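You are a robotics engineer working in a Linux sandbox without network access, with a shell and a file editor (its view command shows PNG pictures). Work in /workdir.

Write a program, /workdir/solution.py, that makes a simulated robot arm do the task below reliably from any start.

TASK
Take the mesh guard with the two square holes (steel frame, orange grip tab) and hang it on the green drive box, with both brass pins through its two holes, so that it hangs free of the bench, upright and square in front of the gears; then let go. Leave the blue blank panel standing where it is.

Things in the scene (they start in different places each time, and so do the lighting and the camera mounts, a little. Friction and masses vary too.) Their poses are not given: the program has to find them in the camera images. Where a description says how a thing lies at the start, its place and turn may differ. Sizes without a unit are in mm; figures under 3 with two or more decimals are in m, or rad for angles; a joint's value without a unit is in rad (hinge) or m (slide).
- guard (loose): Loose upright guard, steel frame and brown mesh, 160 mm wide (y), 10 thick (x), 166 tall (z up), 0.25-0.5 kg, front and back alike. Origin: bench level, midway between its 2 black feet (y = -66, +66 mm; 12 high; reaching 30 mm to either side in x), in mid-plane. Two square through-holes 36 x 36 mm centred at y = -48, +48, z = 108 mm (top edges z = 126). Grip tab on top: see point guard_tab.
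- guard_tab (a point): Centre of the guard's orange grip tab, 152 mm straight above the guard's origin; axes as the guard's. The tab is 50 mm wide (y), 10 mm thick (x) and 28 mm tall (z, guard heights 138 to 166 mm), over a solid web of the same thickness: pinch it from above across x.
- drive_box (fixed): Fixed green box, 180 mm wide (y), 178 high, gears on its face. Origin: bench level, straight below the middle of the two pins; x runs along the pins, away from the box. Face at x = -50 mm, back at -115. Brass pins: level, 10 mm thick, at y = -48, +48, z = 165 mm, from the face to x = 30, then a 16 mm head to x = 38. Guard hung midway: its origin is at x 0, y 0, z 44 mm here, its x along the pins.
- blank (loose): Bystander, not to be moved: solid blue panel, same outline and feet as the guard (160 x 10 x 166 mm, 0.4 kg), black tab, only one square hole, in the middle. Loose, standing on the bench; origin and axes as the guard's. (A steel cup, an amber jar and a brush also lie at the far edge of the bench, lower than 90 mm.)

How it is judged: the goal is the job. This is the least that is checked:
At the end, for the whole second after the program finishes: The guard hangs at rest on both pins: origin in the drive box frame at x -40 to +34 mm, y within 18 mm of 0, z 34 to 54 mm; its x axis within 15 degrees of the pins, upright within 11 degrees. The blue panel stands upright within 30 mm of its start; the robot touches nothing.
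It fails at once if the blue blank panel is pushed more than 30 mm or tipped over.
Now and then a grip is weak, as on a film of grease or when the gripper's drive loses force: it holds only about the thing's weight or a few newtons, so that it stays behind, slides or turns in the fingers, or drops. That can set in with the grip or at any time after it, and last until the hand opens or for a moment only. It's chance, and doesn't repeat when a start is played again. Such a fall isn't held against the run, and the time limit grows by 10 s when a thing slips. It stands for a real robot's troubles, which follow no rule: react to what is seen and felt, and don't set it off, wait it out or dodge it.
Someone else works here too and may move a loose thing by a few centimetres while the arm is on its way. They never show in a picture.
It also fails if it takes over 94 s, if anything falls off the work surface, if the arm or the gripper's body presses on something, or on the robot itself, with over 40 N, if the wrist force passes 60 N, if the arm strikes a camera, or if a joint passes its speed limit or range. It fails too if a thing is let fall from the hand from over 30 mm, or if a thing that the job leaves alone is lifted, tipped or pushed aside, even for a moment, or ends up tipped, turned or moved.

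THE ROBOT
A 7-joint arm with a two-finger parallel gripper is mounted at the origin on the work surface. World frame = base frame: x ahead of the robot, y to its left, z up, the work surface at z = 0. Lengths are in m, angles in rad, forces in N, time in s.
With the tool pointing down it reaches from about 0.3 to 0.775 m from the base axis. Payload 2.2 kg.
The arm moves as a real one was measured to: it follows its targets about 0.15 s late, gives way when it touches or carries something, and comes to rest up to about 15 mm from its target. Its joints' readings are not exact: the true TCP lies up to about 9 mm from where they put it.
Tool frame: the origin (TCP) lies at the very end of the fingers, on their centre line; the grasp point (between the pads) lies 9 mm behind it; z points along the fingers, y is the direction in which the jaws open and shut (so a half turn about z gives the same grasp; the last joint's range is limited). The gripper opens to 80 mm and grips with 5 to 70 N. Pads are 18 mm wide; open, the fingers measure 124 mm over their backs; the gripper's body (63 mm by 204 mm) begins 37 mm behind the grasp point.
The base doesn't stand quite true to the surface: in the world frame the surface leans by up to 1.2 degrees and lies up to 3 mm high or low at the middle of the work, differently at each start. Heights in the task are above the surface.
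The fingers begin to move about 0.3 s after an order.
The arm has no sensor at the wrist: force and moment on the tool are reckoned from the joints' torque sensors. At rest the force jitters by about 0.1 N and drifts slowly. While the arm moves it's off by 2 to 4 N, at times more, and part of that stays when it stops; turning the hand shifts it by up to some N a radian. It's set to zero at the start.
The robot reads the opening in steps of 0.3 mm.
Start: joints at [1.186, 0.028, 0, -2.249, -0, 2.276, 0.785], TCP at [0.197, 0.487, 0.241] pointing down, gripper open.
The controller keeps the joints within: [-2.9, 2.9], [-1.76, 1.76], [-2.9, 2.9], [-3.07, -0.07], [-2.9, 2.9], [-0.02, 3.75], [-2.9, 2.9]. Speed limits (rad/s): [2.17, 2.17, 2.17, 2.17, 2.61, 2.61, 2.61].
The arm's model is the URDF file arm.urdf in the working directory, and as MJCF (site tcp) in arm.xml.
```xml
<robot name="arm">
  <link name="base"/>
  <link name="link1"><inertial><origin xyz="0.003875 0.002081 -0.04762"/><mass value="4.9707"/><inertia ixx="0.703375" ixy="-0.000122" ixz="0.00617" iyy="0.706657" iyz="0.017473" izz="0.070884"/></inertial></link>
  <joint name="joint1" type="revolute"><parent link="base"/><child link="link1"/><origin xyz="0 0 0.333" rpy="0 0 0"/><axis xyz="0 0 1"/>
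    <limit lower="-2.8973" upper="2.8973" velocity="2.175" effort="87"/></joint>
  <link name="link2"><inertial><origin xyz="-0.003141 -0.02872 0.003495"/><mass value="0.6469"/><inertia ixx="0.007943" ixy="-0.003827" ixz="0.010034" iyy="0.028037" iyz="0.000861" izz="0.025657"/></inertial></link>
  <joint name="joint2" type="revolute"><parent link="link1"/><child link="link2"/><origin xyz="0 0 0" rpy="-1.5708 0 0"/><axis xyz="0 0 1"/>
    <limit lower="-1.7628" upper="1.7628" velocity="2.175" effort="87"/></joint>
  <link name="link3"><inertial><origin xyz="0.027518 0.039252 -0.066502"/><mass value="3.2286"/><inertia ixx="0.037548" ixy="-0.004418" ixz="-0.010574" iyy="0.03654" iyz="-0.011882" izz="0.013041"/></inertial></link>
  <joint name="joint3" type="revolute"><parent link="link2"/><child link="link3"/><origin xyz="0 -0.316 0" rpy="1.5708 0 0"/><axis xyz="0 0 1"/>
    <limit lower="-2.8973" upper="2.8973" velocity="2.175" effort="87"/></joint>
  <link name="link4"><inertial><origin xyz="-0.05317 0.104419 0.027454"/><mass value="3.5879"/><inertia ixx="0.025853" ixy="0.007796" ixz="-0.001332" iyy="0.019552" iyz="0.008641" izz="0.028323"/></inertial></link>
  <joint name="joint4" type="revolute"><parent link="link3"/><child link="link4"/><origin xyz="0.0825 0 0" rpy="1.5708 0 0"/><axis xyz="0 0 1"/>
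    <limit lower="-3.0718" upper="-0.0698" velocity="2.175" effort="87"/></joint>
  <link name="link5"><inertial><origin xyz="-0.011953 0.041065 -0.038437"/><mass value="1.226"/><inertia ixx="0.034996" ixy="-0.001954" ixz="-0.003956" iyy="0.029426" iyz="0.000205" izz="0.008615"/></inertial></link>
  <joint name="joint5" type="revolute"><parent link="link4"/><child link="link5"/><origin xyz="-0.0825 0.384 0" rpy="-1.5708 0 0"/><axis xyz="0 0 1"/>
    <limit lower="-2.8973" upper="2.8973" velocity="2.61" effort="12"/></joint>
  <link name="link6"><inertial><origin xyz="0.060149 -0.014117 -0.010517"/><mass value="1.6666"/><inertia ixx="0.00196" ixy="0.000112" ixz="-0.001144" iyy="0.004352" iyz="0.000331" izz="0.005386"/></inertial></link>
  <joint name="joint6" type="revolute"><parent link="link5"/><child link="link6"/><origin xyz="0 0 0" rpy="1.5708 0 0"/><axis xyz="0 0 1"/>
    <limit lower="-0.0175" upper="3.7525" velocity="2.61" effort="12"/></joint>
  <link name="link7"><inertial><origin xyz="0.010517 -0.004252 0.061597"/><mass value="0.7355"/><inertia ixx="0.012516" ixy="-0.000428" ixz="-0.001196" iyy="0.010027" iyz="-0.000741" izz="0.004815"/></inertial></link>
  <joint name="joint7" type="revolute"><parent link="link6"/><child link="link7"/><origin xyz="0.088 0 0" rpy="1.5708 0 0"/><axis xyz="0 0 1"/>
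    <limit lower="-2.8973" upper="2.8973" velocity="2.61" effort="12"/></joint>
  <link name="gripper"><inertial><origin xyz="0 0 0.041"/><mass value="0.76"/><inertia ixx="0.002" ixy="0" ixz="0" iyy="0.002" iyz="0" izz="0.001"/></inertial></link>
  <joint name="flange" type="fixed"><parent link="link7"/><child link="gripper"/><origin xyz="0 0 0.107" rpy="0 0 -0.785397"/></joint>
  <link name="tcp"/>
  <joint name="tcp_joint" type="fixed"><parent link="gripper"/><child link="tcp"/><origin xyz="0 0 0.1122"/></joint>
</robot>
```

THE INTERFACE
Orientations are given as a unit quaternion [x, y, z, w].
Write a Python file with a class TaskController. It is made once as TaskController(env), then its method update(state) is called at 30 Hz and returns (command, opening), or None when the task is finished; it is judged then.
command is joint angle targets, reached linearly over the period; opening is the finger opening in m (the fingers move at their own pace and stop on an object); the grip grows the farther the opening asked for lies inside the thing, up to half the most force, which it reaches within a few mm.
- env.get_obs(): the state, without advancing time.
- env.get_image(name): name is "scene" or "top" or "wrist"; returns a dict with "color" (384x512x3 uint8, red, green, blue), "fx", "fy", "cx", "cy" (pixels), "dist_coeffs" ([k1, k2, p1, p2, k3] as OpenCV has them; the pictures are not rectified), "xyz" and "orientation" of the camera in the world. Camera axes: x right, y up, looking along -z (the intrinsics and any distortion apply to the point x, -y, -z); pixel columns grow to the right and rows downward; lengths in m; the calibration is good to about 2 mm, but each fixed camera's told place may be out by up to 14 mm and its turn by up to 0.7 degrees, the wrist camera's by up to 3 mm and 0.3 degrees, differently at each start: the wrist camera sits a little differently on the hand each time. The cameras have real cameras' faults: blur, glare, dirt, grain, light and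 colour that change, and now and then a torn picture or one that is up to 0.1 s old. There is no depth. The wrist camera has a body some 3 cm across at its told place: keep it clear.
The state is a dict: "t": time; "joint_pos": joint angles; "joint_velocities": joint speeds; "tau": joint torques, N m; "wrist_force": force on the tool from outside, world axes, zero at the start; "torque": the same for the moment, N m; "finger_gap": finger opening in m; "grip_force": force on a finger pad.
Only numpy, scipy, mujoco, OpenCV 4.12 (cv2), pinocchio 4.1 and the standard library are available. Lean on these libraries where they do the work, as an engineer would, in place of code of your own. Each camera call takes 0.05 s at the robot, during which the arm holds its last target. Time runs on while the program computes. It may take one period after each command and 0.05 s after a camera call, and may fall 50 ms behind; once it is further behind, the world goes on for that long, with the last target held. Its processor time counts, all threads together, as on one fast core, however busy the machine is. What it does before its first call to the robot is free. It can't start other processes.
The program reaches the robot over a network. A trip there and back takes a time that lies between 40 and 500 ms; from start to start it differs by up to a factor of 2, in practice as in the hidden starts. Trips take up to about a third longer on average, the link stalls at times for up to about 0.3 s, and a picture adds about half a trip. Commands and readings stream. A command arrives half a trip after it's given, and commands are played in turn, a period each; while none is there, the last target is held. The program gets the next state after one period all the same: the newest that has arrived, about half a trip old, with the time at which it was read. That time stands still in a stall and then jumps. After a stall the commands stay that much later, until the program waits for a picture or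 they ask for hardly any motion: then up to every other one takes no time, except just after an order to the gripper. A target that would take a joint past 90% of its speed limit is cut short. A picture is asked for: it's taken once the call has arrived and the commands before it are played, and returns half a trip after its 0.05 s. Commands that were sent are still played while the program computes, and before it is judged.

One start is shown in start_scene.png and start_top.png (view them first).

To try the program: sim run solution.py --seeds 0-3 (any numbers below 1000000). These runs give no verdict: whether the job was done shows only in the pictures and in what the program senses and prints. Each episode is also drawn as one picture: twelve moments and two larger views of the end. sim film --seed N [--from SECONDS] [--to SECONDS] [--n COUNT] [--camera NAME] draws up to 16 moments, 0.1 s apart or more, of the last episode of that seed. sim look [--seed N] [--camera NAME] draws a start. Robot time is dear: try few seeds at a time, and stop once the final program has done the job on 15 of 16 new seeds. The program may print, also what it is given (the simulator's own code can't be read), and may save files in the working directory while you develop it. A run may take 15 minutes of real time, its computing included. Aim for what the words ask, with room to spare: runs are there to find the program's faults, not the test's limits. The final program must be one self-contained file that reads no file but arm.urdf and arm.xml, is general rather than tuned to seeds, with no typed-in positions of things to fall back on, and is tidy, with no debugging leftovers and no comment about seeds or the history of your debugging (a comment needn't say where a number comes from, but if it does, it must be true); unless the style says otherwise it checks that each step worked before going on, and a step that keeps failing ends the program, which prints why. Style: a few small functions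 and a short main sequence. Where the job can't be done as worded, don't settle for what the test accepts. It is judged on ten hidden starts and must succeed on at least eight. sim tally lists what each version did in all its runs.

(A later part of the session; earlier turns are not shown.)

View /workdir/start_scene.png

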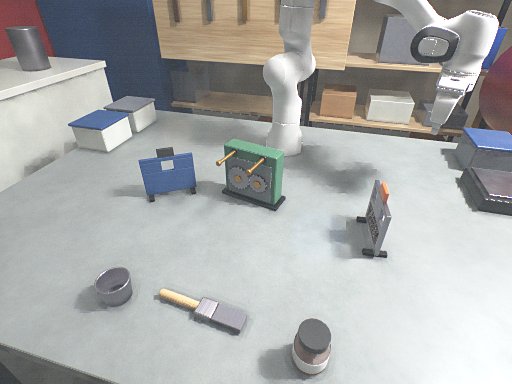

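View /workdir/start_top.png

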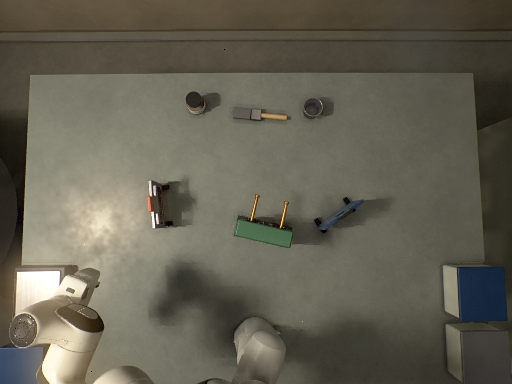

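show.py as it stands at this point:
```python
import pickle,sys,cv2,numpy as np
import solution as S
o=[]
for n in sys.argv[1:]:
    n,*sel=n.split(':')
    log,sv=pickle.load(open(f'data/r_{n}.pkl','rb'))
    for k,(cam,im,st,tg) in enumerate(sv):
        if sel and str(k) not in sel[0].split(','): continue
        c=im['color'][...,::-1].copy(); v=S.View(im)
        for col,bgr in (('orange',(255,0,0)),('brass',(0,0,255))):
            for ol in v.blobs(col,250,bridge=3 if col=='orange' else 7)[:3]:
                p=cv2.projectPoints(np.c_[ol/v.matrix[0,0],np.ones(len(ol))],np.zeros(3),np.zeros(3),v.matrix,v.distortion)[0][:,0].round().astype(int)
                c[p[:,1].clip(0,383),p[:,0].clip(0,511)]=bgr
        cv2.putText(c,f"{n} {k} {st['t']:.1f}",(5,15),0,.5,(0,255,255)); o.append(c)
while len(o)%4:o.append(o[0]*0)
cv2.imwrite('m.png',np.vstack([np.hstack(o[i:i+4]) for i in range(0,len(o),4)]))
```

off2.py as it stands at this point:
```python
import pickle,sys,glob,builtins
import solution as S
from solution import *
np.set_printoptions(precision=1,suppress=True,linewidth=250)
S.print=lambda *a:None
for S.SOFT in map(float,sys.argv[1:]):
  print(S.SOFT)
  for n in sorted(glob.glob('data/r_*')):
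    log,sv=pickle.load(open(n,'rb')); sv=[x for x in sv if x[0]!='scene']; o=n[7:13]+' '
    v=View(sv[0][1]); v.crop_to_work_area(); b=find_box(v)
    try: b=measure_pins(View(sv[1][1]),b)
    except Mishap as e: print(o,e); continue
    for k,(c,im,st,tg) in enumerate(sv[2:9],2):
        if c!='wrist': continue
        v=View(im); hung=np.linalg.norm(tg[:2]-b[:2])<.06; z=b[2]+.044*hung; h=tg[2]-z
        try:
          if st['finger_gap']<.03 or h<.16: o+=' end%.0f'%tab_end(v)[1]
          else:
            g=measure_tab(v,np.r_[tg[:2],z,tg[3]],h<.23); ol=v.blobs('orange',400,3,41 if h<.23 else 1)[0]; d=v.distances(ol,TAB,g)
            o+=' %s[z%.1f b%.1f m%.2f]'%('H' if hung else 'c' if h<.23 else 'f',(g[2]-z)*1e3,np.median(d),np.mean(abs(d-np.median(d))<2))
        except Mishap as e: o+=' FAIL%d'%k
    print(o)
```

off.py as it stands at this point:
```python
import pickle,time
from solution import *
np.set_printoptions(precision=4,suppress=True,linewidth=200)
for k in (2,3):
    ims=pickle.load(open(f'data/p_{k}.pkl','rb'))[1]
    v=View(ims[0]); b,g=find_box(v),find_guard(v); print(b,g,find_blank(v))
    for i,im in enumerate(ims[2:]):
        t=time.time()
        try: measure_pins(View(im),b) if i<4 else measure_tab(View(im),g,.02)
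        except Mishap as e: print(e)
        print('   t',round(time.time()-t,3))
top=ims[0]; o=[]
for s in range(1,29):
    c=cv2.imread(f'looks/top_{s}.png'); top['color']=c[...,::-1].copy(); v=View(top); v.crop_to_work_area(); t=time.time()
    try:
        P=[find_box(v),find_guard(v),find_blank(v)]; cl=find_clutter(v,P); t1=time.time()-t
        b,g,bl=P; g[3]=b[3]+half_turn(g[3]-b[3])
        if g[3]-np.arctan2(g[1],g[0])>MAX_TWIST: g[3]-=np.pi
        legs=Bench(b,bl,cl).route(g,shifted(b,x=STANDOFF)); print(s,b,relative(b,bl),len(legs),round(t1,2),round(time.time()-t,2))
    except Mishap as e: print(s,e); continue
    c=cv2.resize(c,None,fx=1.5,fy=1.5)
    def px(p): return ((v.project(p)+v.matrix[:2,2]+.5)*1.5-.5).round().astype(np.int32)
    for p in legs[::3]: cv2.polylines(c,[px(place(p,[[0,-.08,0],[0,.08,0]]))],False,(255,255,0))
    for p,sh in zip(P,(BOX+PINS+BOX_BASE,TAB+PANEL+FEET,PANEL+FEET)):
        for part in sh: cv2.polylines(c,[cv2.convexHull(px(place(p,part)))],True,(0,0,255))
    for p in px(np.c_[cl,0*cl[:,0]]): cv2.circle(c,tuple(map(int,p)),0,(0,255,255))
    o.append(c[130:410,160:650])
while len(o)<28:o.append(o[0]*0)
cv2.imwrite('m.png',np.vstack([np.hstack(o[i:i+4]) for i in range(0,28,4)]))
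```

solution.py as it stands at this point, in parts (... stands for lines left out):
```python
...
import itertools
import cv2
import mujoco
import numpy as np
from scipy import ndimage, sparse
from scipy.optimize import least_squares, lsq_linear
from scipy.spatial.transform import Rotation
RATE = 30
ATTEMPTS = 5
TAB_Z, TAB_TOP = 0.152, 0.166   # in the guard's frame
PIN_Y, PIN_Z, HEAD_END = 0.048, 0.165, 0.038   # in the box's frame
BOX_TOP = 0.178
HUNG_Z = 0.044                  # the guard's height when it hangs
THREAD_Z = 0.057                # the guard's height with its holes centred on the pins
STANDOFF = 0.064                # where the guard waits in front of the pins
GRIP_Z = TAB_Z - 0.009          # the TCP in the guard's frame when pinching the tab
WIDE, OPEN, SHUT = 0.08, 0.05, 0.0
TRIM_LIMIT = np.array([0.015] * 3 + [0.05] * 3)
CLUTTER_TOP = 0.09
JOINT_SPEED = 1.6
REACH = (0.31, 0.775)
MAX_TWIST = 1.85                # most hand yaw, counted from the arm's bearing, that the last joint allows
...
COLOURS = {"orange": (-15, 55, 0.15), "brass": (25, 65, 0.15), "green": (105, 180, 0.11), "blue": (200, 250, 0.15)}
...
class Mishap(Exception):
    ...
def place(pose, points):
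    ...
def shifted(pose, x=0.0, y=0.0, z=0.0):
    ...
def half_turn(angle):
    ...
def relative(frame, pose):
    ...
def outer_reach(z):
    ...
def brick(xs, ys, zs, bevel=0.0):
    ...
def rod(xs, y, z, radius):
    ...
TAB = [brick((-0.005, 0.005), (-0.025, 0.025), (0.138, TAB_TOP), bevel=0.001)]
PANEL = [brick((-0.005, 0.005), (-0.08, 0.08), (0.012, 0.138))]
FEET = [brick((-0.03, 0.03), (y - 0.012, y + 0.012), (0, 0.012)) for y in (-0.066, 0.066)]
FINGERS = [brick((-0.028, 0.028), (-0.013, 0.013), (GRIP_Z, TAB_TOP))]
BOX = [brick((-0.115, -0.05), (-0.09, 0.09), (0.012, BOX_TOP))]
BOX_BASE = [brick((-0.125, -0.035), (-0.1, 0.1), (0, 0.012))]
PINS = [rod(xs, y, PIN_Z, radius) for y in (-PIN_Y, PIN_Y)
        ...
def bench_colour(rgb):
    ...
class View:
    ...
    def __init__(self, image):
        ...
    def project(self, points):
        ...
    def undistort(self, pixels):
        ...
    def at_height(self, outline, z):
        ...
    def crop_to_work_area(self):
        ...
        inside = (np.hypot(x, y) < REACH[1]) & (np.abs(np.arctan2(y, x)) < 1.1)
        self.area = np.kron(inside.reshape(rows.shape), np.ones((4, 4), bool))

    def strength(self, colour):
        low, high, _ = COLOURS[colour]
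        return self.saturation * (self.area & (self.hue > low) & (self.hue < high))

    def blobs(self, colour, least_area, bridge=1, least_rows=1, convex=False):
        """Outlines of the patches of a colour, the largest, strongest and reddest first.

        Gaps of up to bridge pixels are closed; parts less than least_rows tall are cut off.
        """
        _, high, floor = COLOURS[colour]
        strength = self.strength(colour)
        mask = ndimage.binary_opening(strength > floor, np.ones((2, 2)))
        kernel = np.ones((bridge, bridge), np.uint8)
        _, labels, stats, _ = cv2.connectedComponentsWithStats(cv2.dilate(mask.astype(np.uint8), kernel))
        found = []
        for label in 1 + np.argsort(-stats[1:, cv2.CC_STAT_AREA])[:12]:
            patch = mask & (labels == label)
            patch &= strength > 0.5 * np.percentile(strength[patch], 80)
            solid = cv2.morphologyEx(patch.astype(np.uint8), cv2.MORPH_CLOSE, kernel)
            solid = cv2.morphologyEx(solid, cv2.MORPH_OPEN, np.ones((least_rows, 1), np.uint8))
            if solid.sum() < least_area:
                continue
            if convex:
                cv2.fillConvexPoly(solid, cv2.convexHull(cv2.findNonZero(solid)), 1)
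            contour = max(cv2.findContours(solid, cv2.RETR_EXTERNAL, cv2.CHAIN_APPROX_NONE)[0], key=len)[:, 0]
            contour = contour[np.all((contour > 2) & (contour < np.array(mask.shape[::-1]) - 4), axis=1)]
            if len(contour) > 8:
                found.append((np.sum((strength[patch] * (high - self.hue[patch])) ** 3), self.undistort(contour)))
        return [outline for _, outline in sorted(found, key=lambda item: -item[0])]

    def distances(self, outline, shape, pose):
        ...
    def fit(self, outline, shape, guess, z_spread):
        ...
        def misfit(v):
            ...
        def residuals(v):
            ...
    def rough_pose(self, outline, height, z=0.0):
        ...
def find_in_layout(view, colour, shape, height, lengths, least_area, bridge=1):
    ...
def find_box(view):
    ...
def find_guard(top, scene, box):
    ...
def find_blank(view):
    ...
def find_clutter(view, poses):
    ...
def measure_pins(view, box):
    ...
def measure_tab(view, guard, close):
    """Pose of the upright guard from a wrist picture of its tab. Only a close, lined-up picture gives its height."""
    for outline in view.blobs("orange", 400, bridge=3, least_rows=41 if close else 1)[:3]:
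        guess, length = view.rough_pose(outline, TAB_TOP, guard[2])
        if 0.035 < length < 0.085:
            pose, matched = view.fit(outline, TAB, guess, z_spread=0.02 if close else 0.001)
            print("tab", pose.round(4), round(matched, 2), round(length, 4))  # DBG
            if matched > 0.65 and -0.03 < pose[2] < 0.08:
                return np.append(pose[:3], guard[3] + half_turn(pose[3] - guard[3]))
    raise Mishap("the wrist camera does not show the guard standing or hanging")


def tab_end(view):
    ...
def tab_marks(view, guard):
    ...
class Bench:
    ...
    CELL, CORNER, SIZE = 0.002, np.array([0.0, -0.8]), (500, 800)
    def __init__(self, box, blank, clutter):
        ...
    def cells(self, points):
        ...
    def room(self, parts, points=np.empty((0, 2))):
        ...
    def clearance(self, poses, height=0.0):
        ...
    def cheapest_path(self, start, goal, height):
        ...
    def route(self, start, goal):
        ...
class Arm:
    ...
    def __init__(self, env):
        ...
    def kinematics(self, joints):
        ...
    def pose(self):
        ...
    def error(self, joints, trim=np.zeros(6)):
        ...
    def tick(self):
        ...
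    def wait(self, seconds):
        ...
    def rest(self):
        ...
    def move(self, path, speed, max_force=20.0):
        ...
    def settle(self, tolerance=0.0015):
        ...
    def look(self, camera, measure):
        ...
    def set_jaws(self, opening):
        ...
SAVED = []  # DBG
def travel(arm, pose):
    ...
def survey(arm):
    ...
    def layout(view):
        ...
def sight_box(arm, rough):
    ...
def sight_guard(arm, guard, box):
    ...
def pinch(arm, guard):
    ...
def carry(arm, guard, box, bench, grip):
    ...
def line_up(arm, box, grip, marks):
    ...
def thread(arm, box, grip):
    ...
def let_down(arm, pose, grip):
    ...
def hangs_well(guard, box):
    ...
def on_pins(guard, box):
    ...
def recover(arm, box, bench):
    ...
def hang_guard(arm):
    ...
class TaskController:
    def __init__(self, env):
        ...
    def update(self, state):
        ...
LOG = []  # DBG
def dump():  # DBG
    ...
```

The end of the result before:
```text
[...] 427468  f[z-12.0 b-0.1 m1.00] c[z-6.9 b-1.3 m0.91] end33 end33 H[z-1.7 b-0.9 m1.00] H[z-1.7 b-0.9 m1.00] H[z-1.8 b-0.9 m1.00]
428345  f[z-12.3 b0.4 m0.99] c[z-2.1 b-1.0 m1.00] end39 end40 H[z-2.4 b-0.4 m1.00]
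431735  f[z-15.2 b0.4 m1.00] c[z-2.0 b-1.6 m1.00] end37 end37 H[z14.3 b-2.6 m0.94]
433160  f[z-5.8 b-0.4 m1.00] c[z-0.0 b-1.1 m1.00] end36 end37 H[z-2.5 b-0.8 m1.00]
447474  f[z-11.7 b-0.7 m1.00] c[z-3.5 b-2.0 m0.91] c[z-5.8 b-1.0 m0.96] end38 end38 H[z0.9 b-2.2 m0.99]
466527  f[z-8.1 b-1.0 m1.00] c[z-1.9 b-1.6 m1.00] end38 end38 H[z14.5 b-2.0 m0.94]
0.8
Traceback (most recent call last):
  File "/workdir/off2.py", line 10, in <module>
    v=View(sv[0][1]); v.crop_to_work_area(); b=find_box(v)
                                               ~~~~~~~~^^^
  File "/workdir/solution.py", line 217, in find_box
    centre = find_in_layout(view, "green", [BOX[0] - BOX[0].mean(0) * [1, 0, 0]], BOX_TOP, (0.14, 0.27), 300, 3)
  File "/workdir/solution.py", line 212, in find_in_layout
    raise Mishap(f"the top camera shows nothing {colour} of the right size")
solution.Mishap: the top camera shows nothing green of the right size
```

```bash
cd /workdir; sed -i "s/bridge=3 if col=='orange' else 7/bridge=3 if col=='orange' else 9,least_rows=41 if col=='orange' else 1/" show.py; python3 show.py 407545:1,6 431735:6 466527:6 417380:2,1 427468:3 447474:3
```

View /workdir/m.png

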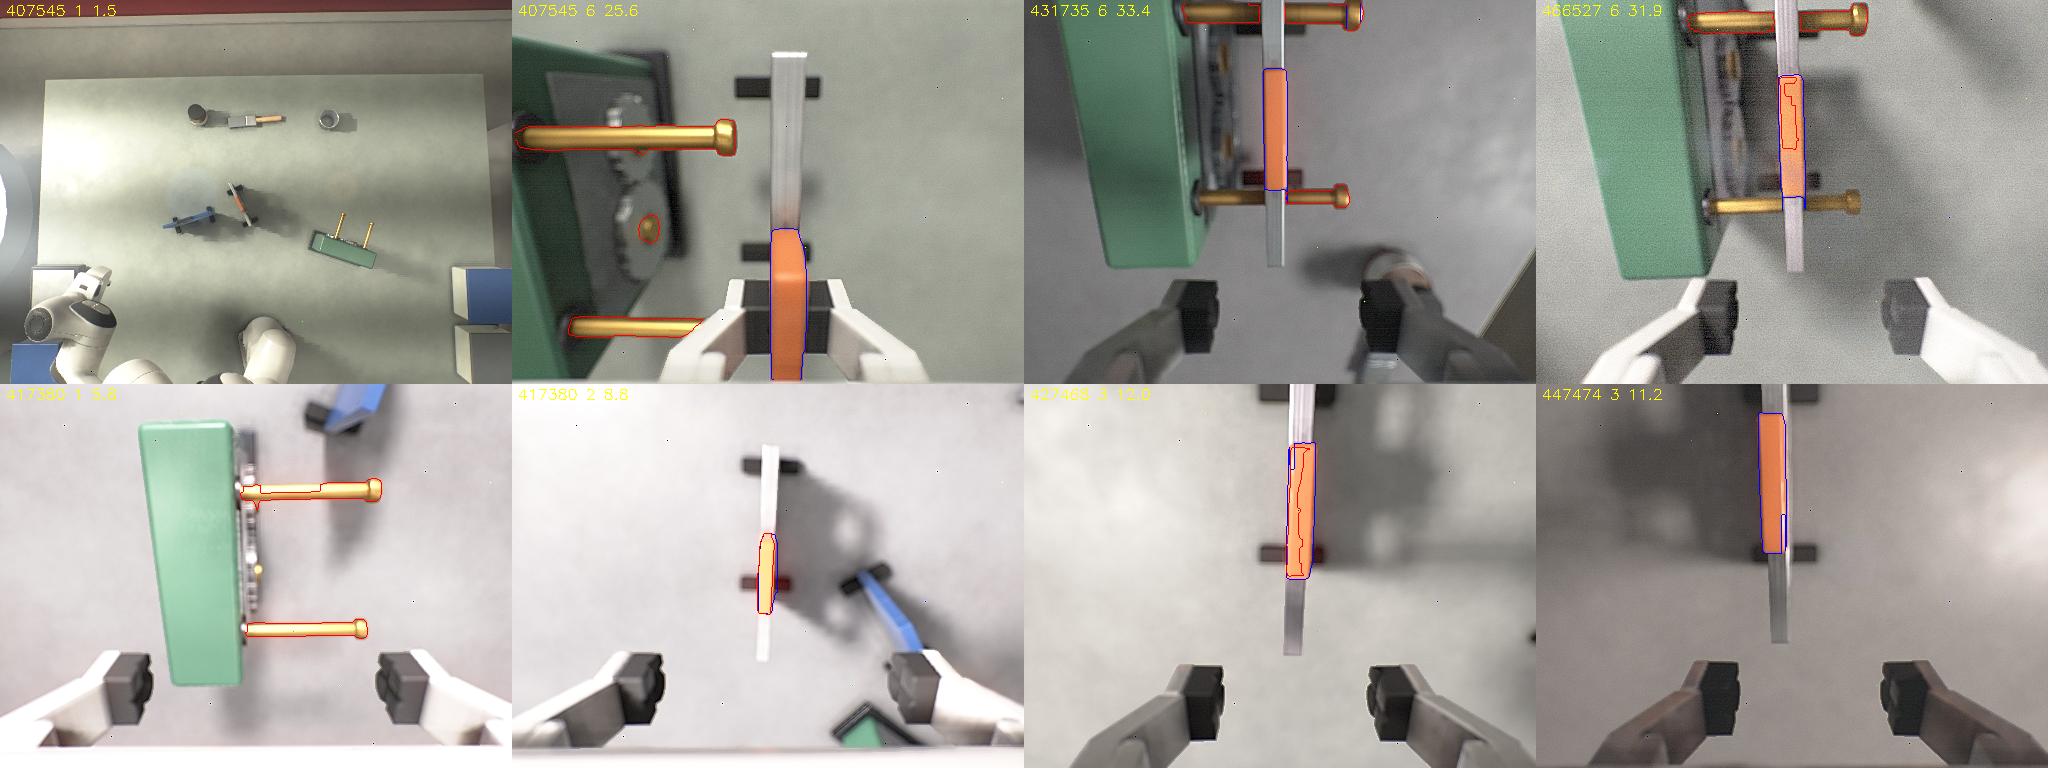

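```bash
cd /workdir; python3 - <<'E'
s=open('solution.py').read()
def rep(a,b):
    global s
    assert a in s,a
    s=s.replace(a,b)
rep("least_rows=1,","core=(1, 1),")
rep("parts less than least_rows tall are cut off.","parts too thin to hold a core of rows by columns are cut off.")
rep("np.ones((least_rows, 1), np.uint8)","np.ones(core, np.uint8)")
rep("least_rows=41 if close else 1","core=(27, 9) if close else (7, 7)")
rep("matched > 0.65 and","matched > (0.7 if close else 0.4) and")
open('solution.py','w').write(s)
s=open('off2.py').read()
s=s.replace("41 if h<.23 else 1","(27,9) if h<.23 else (7,7)").replace("o=n[7:13]+' '","o=n[7:13]+' '; sv=sv[1:] if sv[1][0]=='top' else sv")
open('off2.py','w').write(s)
s=open('show.py').read()
s=s.replace("least_rows=41 if col=='orange' else 1","core=(27,9) if col=='orange' else (1,1)")
open('show.py','w').write(s)
E
python3 off2.py 0.3; cat > off.py <<'E'
import pickle,time,glob
import solution as S
from solution import *
S.print=lambda *a:None
np.set_printoptions(precision=3,suppress=True,linewidth=200)
ims=pickle.load(open(f'data/p_3.pkl','rb'))[1]
for n in sorted(glob.glob('data/r_*')):
    for c,im,*_ in pickle.load(open(n,'rb'))[1]:
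        if c=='top':
            v=View(im); v.crop_to_work_area()
            try: print(n,find_box(v),find_blank(v))
            except Mishap as e: print(n,e); cv2.imwrite('m2.png',cv2.resize(im['color'][...,::-1],None,fx=2,fy=2))
top,sc=ims[:2]; o=[]
for s in range(1,29):
    c=cv2.imread(f'looks/top_{s}.png'); top['color']=c[...,::-1].copy(); v=View(top); v.crop_to_work_area()
    class Sc:
        def blobs(s,*a): return [np.zeros((1,2))]
        def project(s,p): return np.zeros((1,2))
    try:
        b=find_box(v); P=[b,find_guard(v,Sc(),b),find_blank(v)]; print(s,*P)
    except Mishap as e: print(s,e); continue
    c=cv2.resize(c,None,fx=1.5,fy=1.5)
    def px(p): return ((v.project(p)+v.matrix[:2,2]+.5)*1.5-.5).round().astype(np.int32)
    for p,sh in zip(P,(BOX+PINS+BOX_BASE,TAB+PANEL+FEET,PANEL+FEET)):
        for part in sh: cv2.polylines(c,[cv2.convexHull(px(place(p,part)))],True,(0,0,255))
    o.append(c[130:410,160:650])
while len(o)<28:o.append(o[0]*0)
cv2.imwrite('m.png',np.vstack([np.hstack(o[i:i+4]) for i in range(0,28,4)]))
E
python3 off.py
```

View /workdir/m.png

```text
0.3
407545  f[z-12.1 b0.0 m1.00] c[z-3.1 b-1.2 m1.00] end40 end40 H[z0.4 b-2.0 m1.00]
415892  f[z-0.9 b-1.7 m1.00] c[z-3.4 b-0.7 m0.98] end35 end36 end36 H[z-0.8 b-0.6 m1.00]
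417380  f[z-10.1 b1.6 m0.68] f[z-9.5 b1.5 m0.68] f[z-9.2 b1.5 m0.69]
422127  f[z-6.8 b0.6 m1.00] c[z0.7 b0.4 m1.00] end44 end44 H[z-1.4 b-0.9 m1.00]
424670  f[z11.5 b-1.0 m1.00] c[z17.2 b-3.9 m0.95] c[z11.3 b-1.1 m1.00] end38 end39 end39 H[z-2.2 b-0.5 m1.00]
425302  f[z-12.3 b0.2 m1.00] c[z-2.5 b-0.7 m1.00] end39 end40 H[z-0.1 b-1.9 m0.99]
427468  f[z-13.1 b0.0 m1.00] c[z-7.5 b-1.1 m0.91] end33 end33 H[z-1.9 b-0.9 m1.00] H[z-1.9 b-0.9 m1.00] H[z-1.9 b-0.9 m1.00]
428345  f[z-12.3 b0.5 m0.99] c[z-2.3 b-0.9 m1.00] end39 end40 H[z-2.5 b-0.4 m1.00]
431735  f[z-15.2 b0.4 m1.00] c[z-2.2 b-1.5 m1.00] end37 end37 H[z-2.9 b-0.4 m1.00]
433160  f[z-6.3 b-0.3 m0.99] c[z-0.0 b-1.2 m1.00] end36 end37 H[z-2.8 b-0.8 m1.00]
447474  f[z-12.5 b-0.5 m1.00] c[z-3.9 b-1.8 m0.88] c[z-5.8 b-1.0 m0.96] end38 end38 H[z0.9 b-2.2 m0.99]
466527  f[z-10.0 b-0.9 m1.00] c[z-2.3 b-1.4 m1.00] end38 end38 H[z-3.8 b0.5 m1.00]
data/r_407545.pkl [ 0.377 -0.293 -0.    -0.336] [ 0.411  0.246 -0.     0.313]
data/r_407545.pkl [ 0.38  -0.294  0.    -0.322] [ 0.411  0.246 -0.     0.314]
data/r_415892.pkl [0.512 0.379 0.    0.072] [ 0.491 -0.322 -0.     0.199]
data/r_417380.pkl [ 0.468 -0.173 -0.    -0.003] [ 0.53  -0.001 -0.    -0.326]
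data/r_422127.pkl [ 0.591 -0.331  0.    -0.321] [ 0.505  0.318 -0.     0.24 ]
data/r_424670.pkl [ 0.4   -0.362  0.    -0.282] [ 0.518  0.034 -0.    -0.28 ]
data/r_425302.pkl [ 0.525 -0.106  0.    -0.158] [ 0.466  0.253 -0.    -0.49 ]
data/r_427468.pkl [ 0.613 -0.258  0.    -0.281] [ 0.522  0.01  -0.    -0.177]
data/r_428345.pkl [ 0.551 -0.174  0.    -0.304] [ 0.579  0.052 -0.    -0.044]
data/r_431735.pkl [0.605 0.305 0.    0.322] [ 0.502 -0.224 -0.     0.152]
data/r_433160.pkl [ 0.607  0.36  -0.     0.27 ] [ 0.538 -0.302 -0.    -0.712]
data/r_447474.pkl [0.456 0.031 0.    0.191] [ 0.562 -0.319 -0.    -0.294]
data/r_466527.pkl [ 0.495  0.077  0.    -0.09 ] [ 0.567  0.249 -0.     0.565]
1 [0.602 0.287 0.    0.353] [ 0.529 -0.073 -0.     0.821] [ 0.527 -0.252 -0.     0.183]
2 [ 0.4   -0.362  0.    -0.287] [ 0.518  0.345 -0.     0.187] [ 0.517  0.031 -0.    -0.275]
3 [ 0.544  0.362 -0.     0.07 ] [ 0.542  0.028 -0.    -0.118] [ 0.518 -0.344 -0.     0.181]
4 [ 0.562 -0.196  0.    -0.295] [ 0.481  0.199 -0.    -0.297] [ 0.591  0.032 -0.    -0.022]
5 [ 0.544 -0.107  0.    -0.116] [ 0.639 -0.189 -0.    -0.21 ] [ 0.477  0.256 -0.    -0.453]
6 [ 0.499  0.086  0.    -0.077] [ 0.493 -0.272  0.    -1.34 ] [ 0.575  0.261 -0.     0.566]
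7 [ 0.54  -0.024  0.    -0.216] [ 0.5    0.379 -0.     1.34 ] [ 0.492 -0.315 -0.    -0.603]
8 [ 0.484 -0.241  0.     0.179] [ 0.461 -0.021 -0.     0.532] [ 0.58   0.258 -0.    -0.092]
9 [0.45  0.019 0.    0.222] [ 0.525  0.396 -0.     1.177] [ 0.569 -0.329  0.    -0.245]
10 [ 0.571 -0.065  0.    -0.252] [ 0.489  0.306 -0.    -0.54 ] [ 0.549 -0.278  0.    -0.   ]
11 [ 0.405 -0.317  0.    -0.323] [ 0.478  0.057 -0.    -1.106] [ 0.429  0.225 -0.     0.331]
12 [ 0.472  0.083  0.    -0.225] [ 0.539  0.375 -0.    -0.937] [ 0.532 -0.255 -0.     0.161]
13 [ 0.561  0.02   0.    -0.16 ] [ 0.503  0.407 -0.     0.263] [ 0.58  -0.267 -0.     0.401]
14 [0.648 0.356 0.    0.233] [ 0.622 -0.08  -0.     0.284] [ 0.569 -0.316 -0.    -0.736]
15 [ 0.615 -0.361  0.    -0.318] [ 0.49   0.014 -0.     1.389] [ 0.527  0.292 -0.     0.242]
16 [ 0.494 -0.112  0.    -0.063] [ 0.569  0.234 -0.    -1.616] [ 0.524 -0.349 -0.     0.495]
17 [ 0.626 -0.363  0.    -0.089] [ 0.515 -0.11  -0.    -0.915] [ 0.511  0.234 -0.     0.322]
18 [ 0.532 -0.329  0.    -0.309] [ 0.504 -0.018 -0.     0.804] [0.551 0.293 0.    0.115]
19 [ 0.525  0.311 -0.    -0.296] [ 0.484  0.127 -0.    -0.553] [ 0.519 -0.274 -0.     0.143]
20 [ 0.427 -0.31   0.     0.024] [ 0.488  0.106 -0.     1.353] [ 0.527  0.298 -0.    -0.106]
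21 [ 0.61  -0.058  0.    -0.259] [ 0.553 -0.294 -0.     0.771] [0.508 0.33  0.    0.189]
22 [0.502 0.006 0.    0.119] [ 0.601 -0.319  0.    -0.751] [ 0.476  0.303 -0.    -0.248]
23 [ 0.639 -0.257  0.    -0.277] [ 0.574  0.352 -0.    -1.204] [ 0.55   0.01   0.    -0.175]
24 [ 0.483 -0.215  0.    -0.014] [ 0.58   0.167  0.    -0.885] [ 0.55  -0.042  0.    -0.34 ]
25 [ 0.49  -0.087  0.    -0.042] [ 0.516  0.17  -0.    -1.069] [ 0.532 -0.278 -0.     0.29 ]
26 [ 0.54   0.249 -0.     0.145] [ 0.459  0.005 -0.     1.233] [ 0.533 -0.33   0.    -0.157]
27 [ 0.428 -0.225  0.    -0.124] [ 0.551  0.239 -0.    -1.034] [ 0.49  -0.011 -0.    -0.521]
28 [ 0.567  0.369  0.    -0.327] [ 0.454  0.103 -0.     0.692] [ 0.505 -0.321 -0.     0.317]
```

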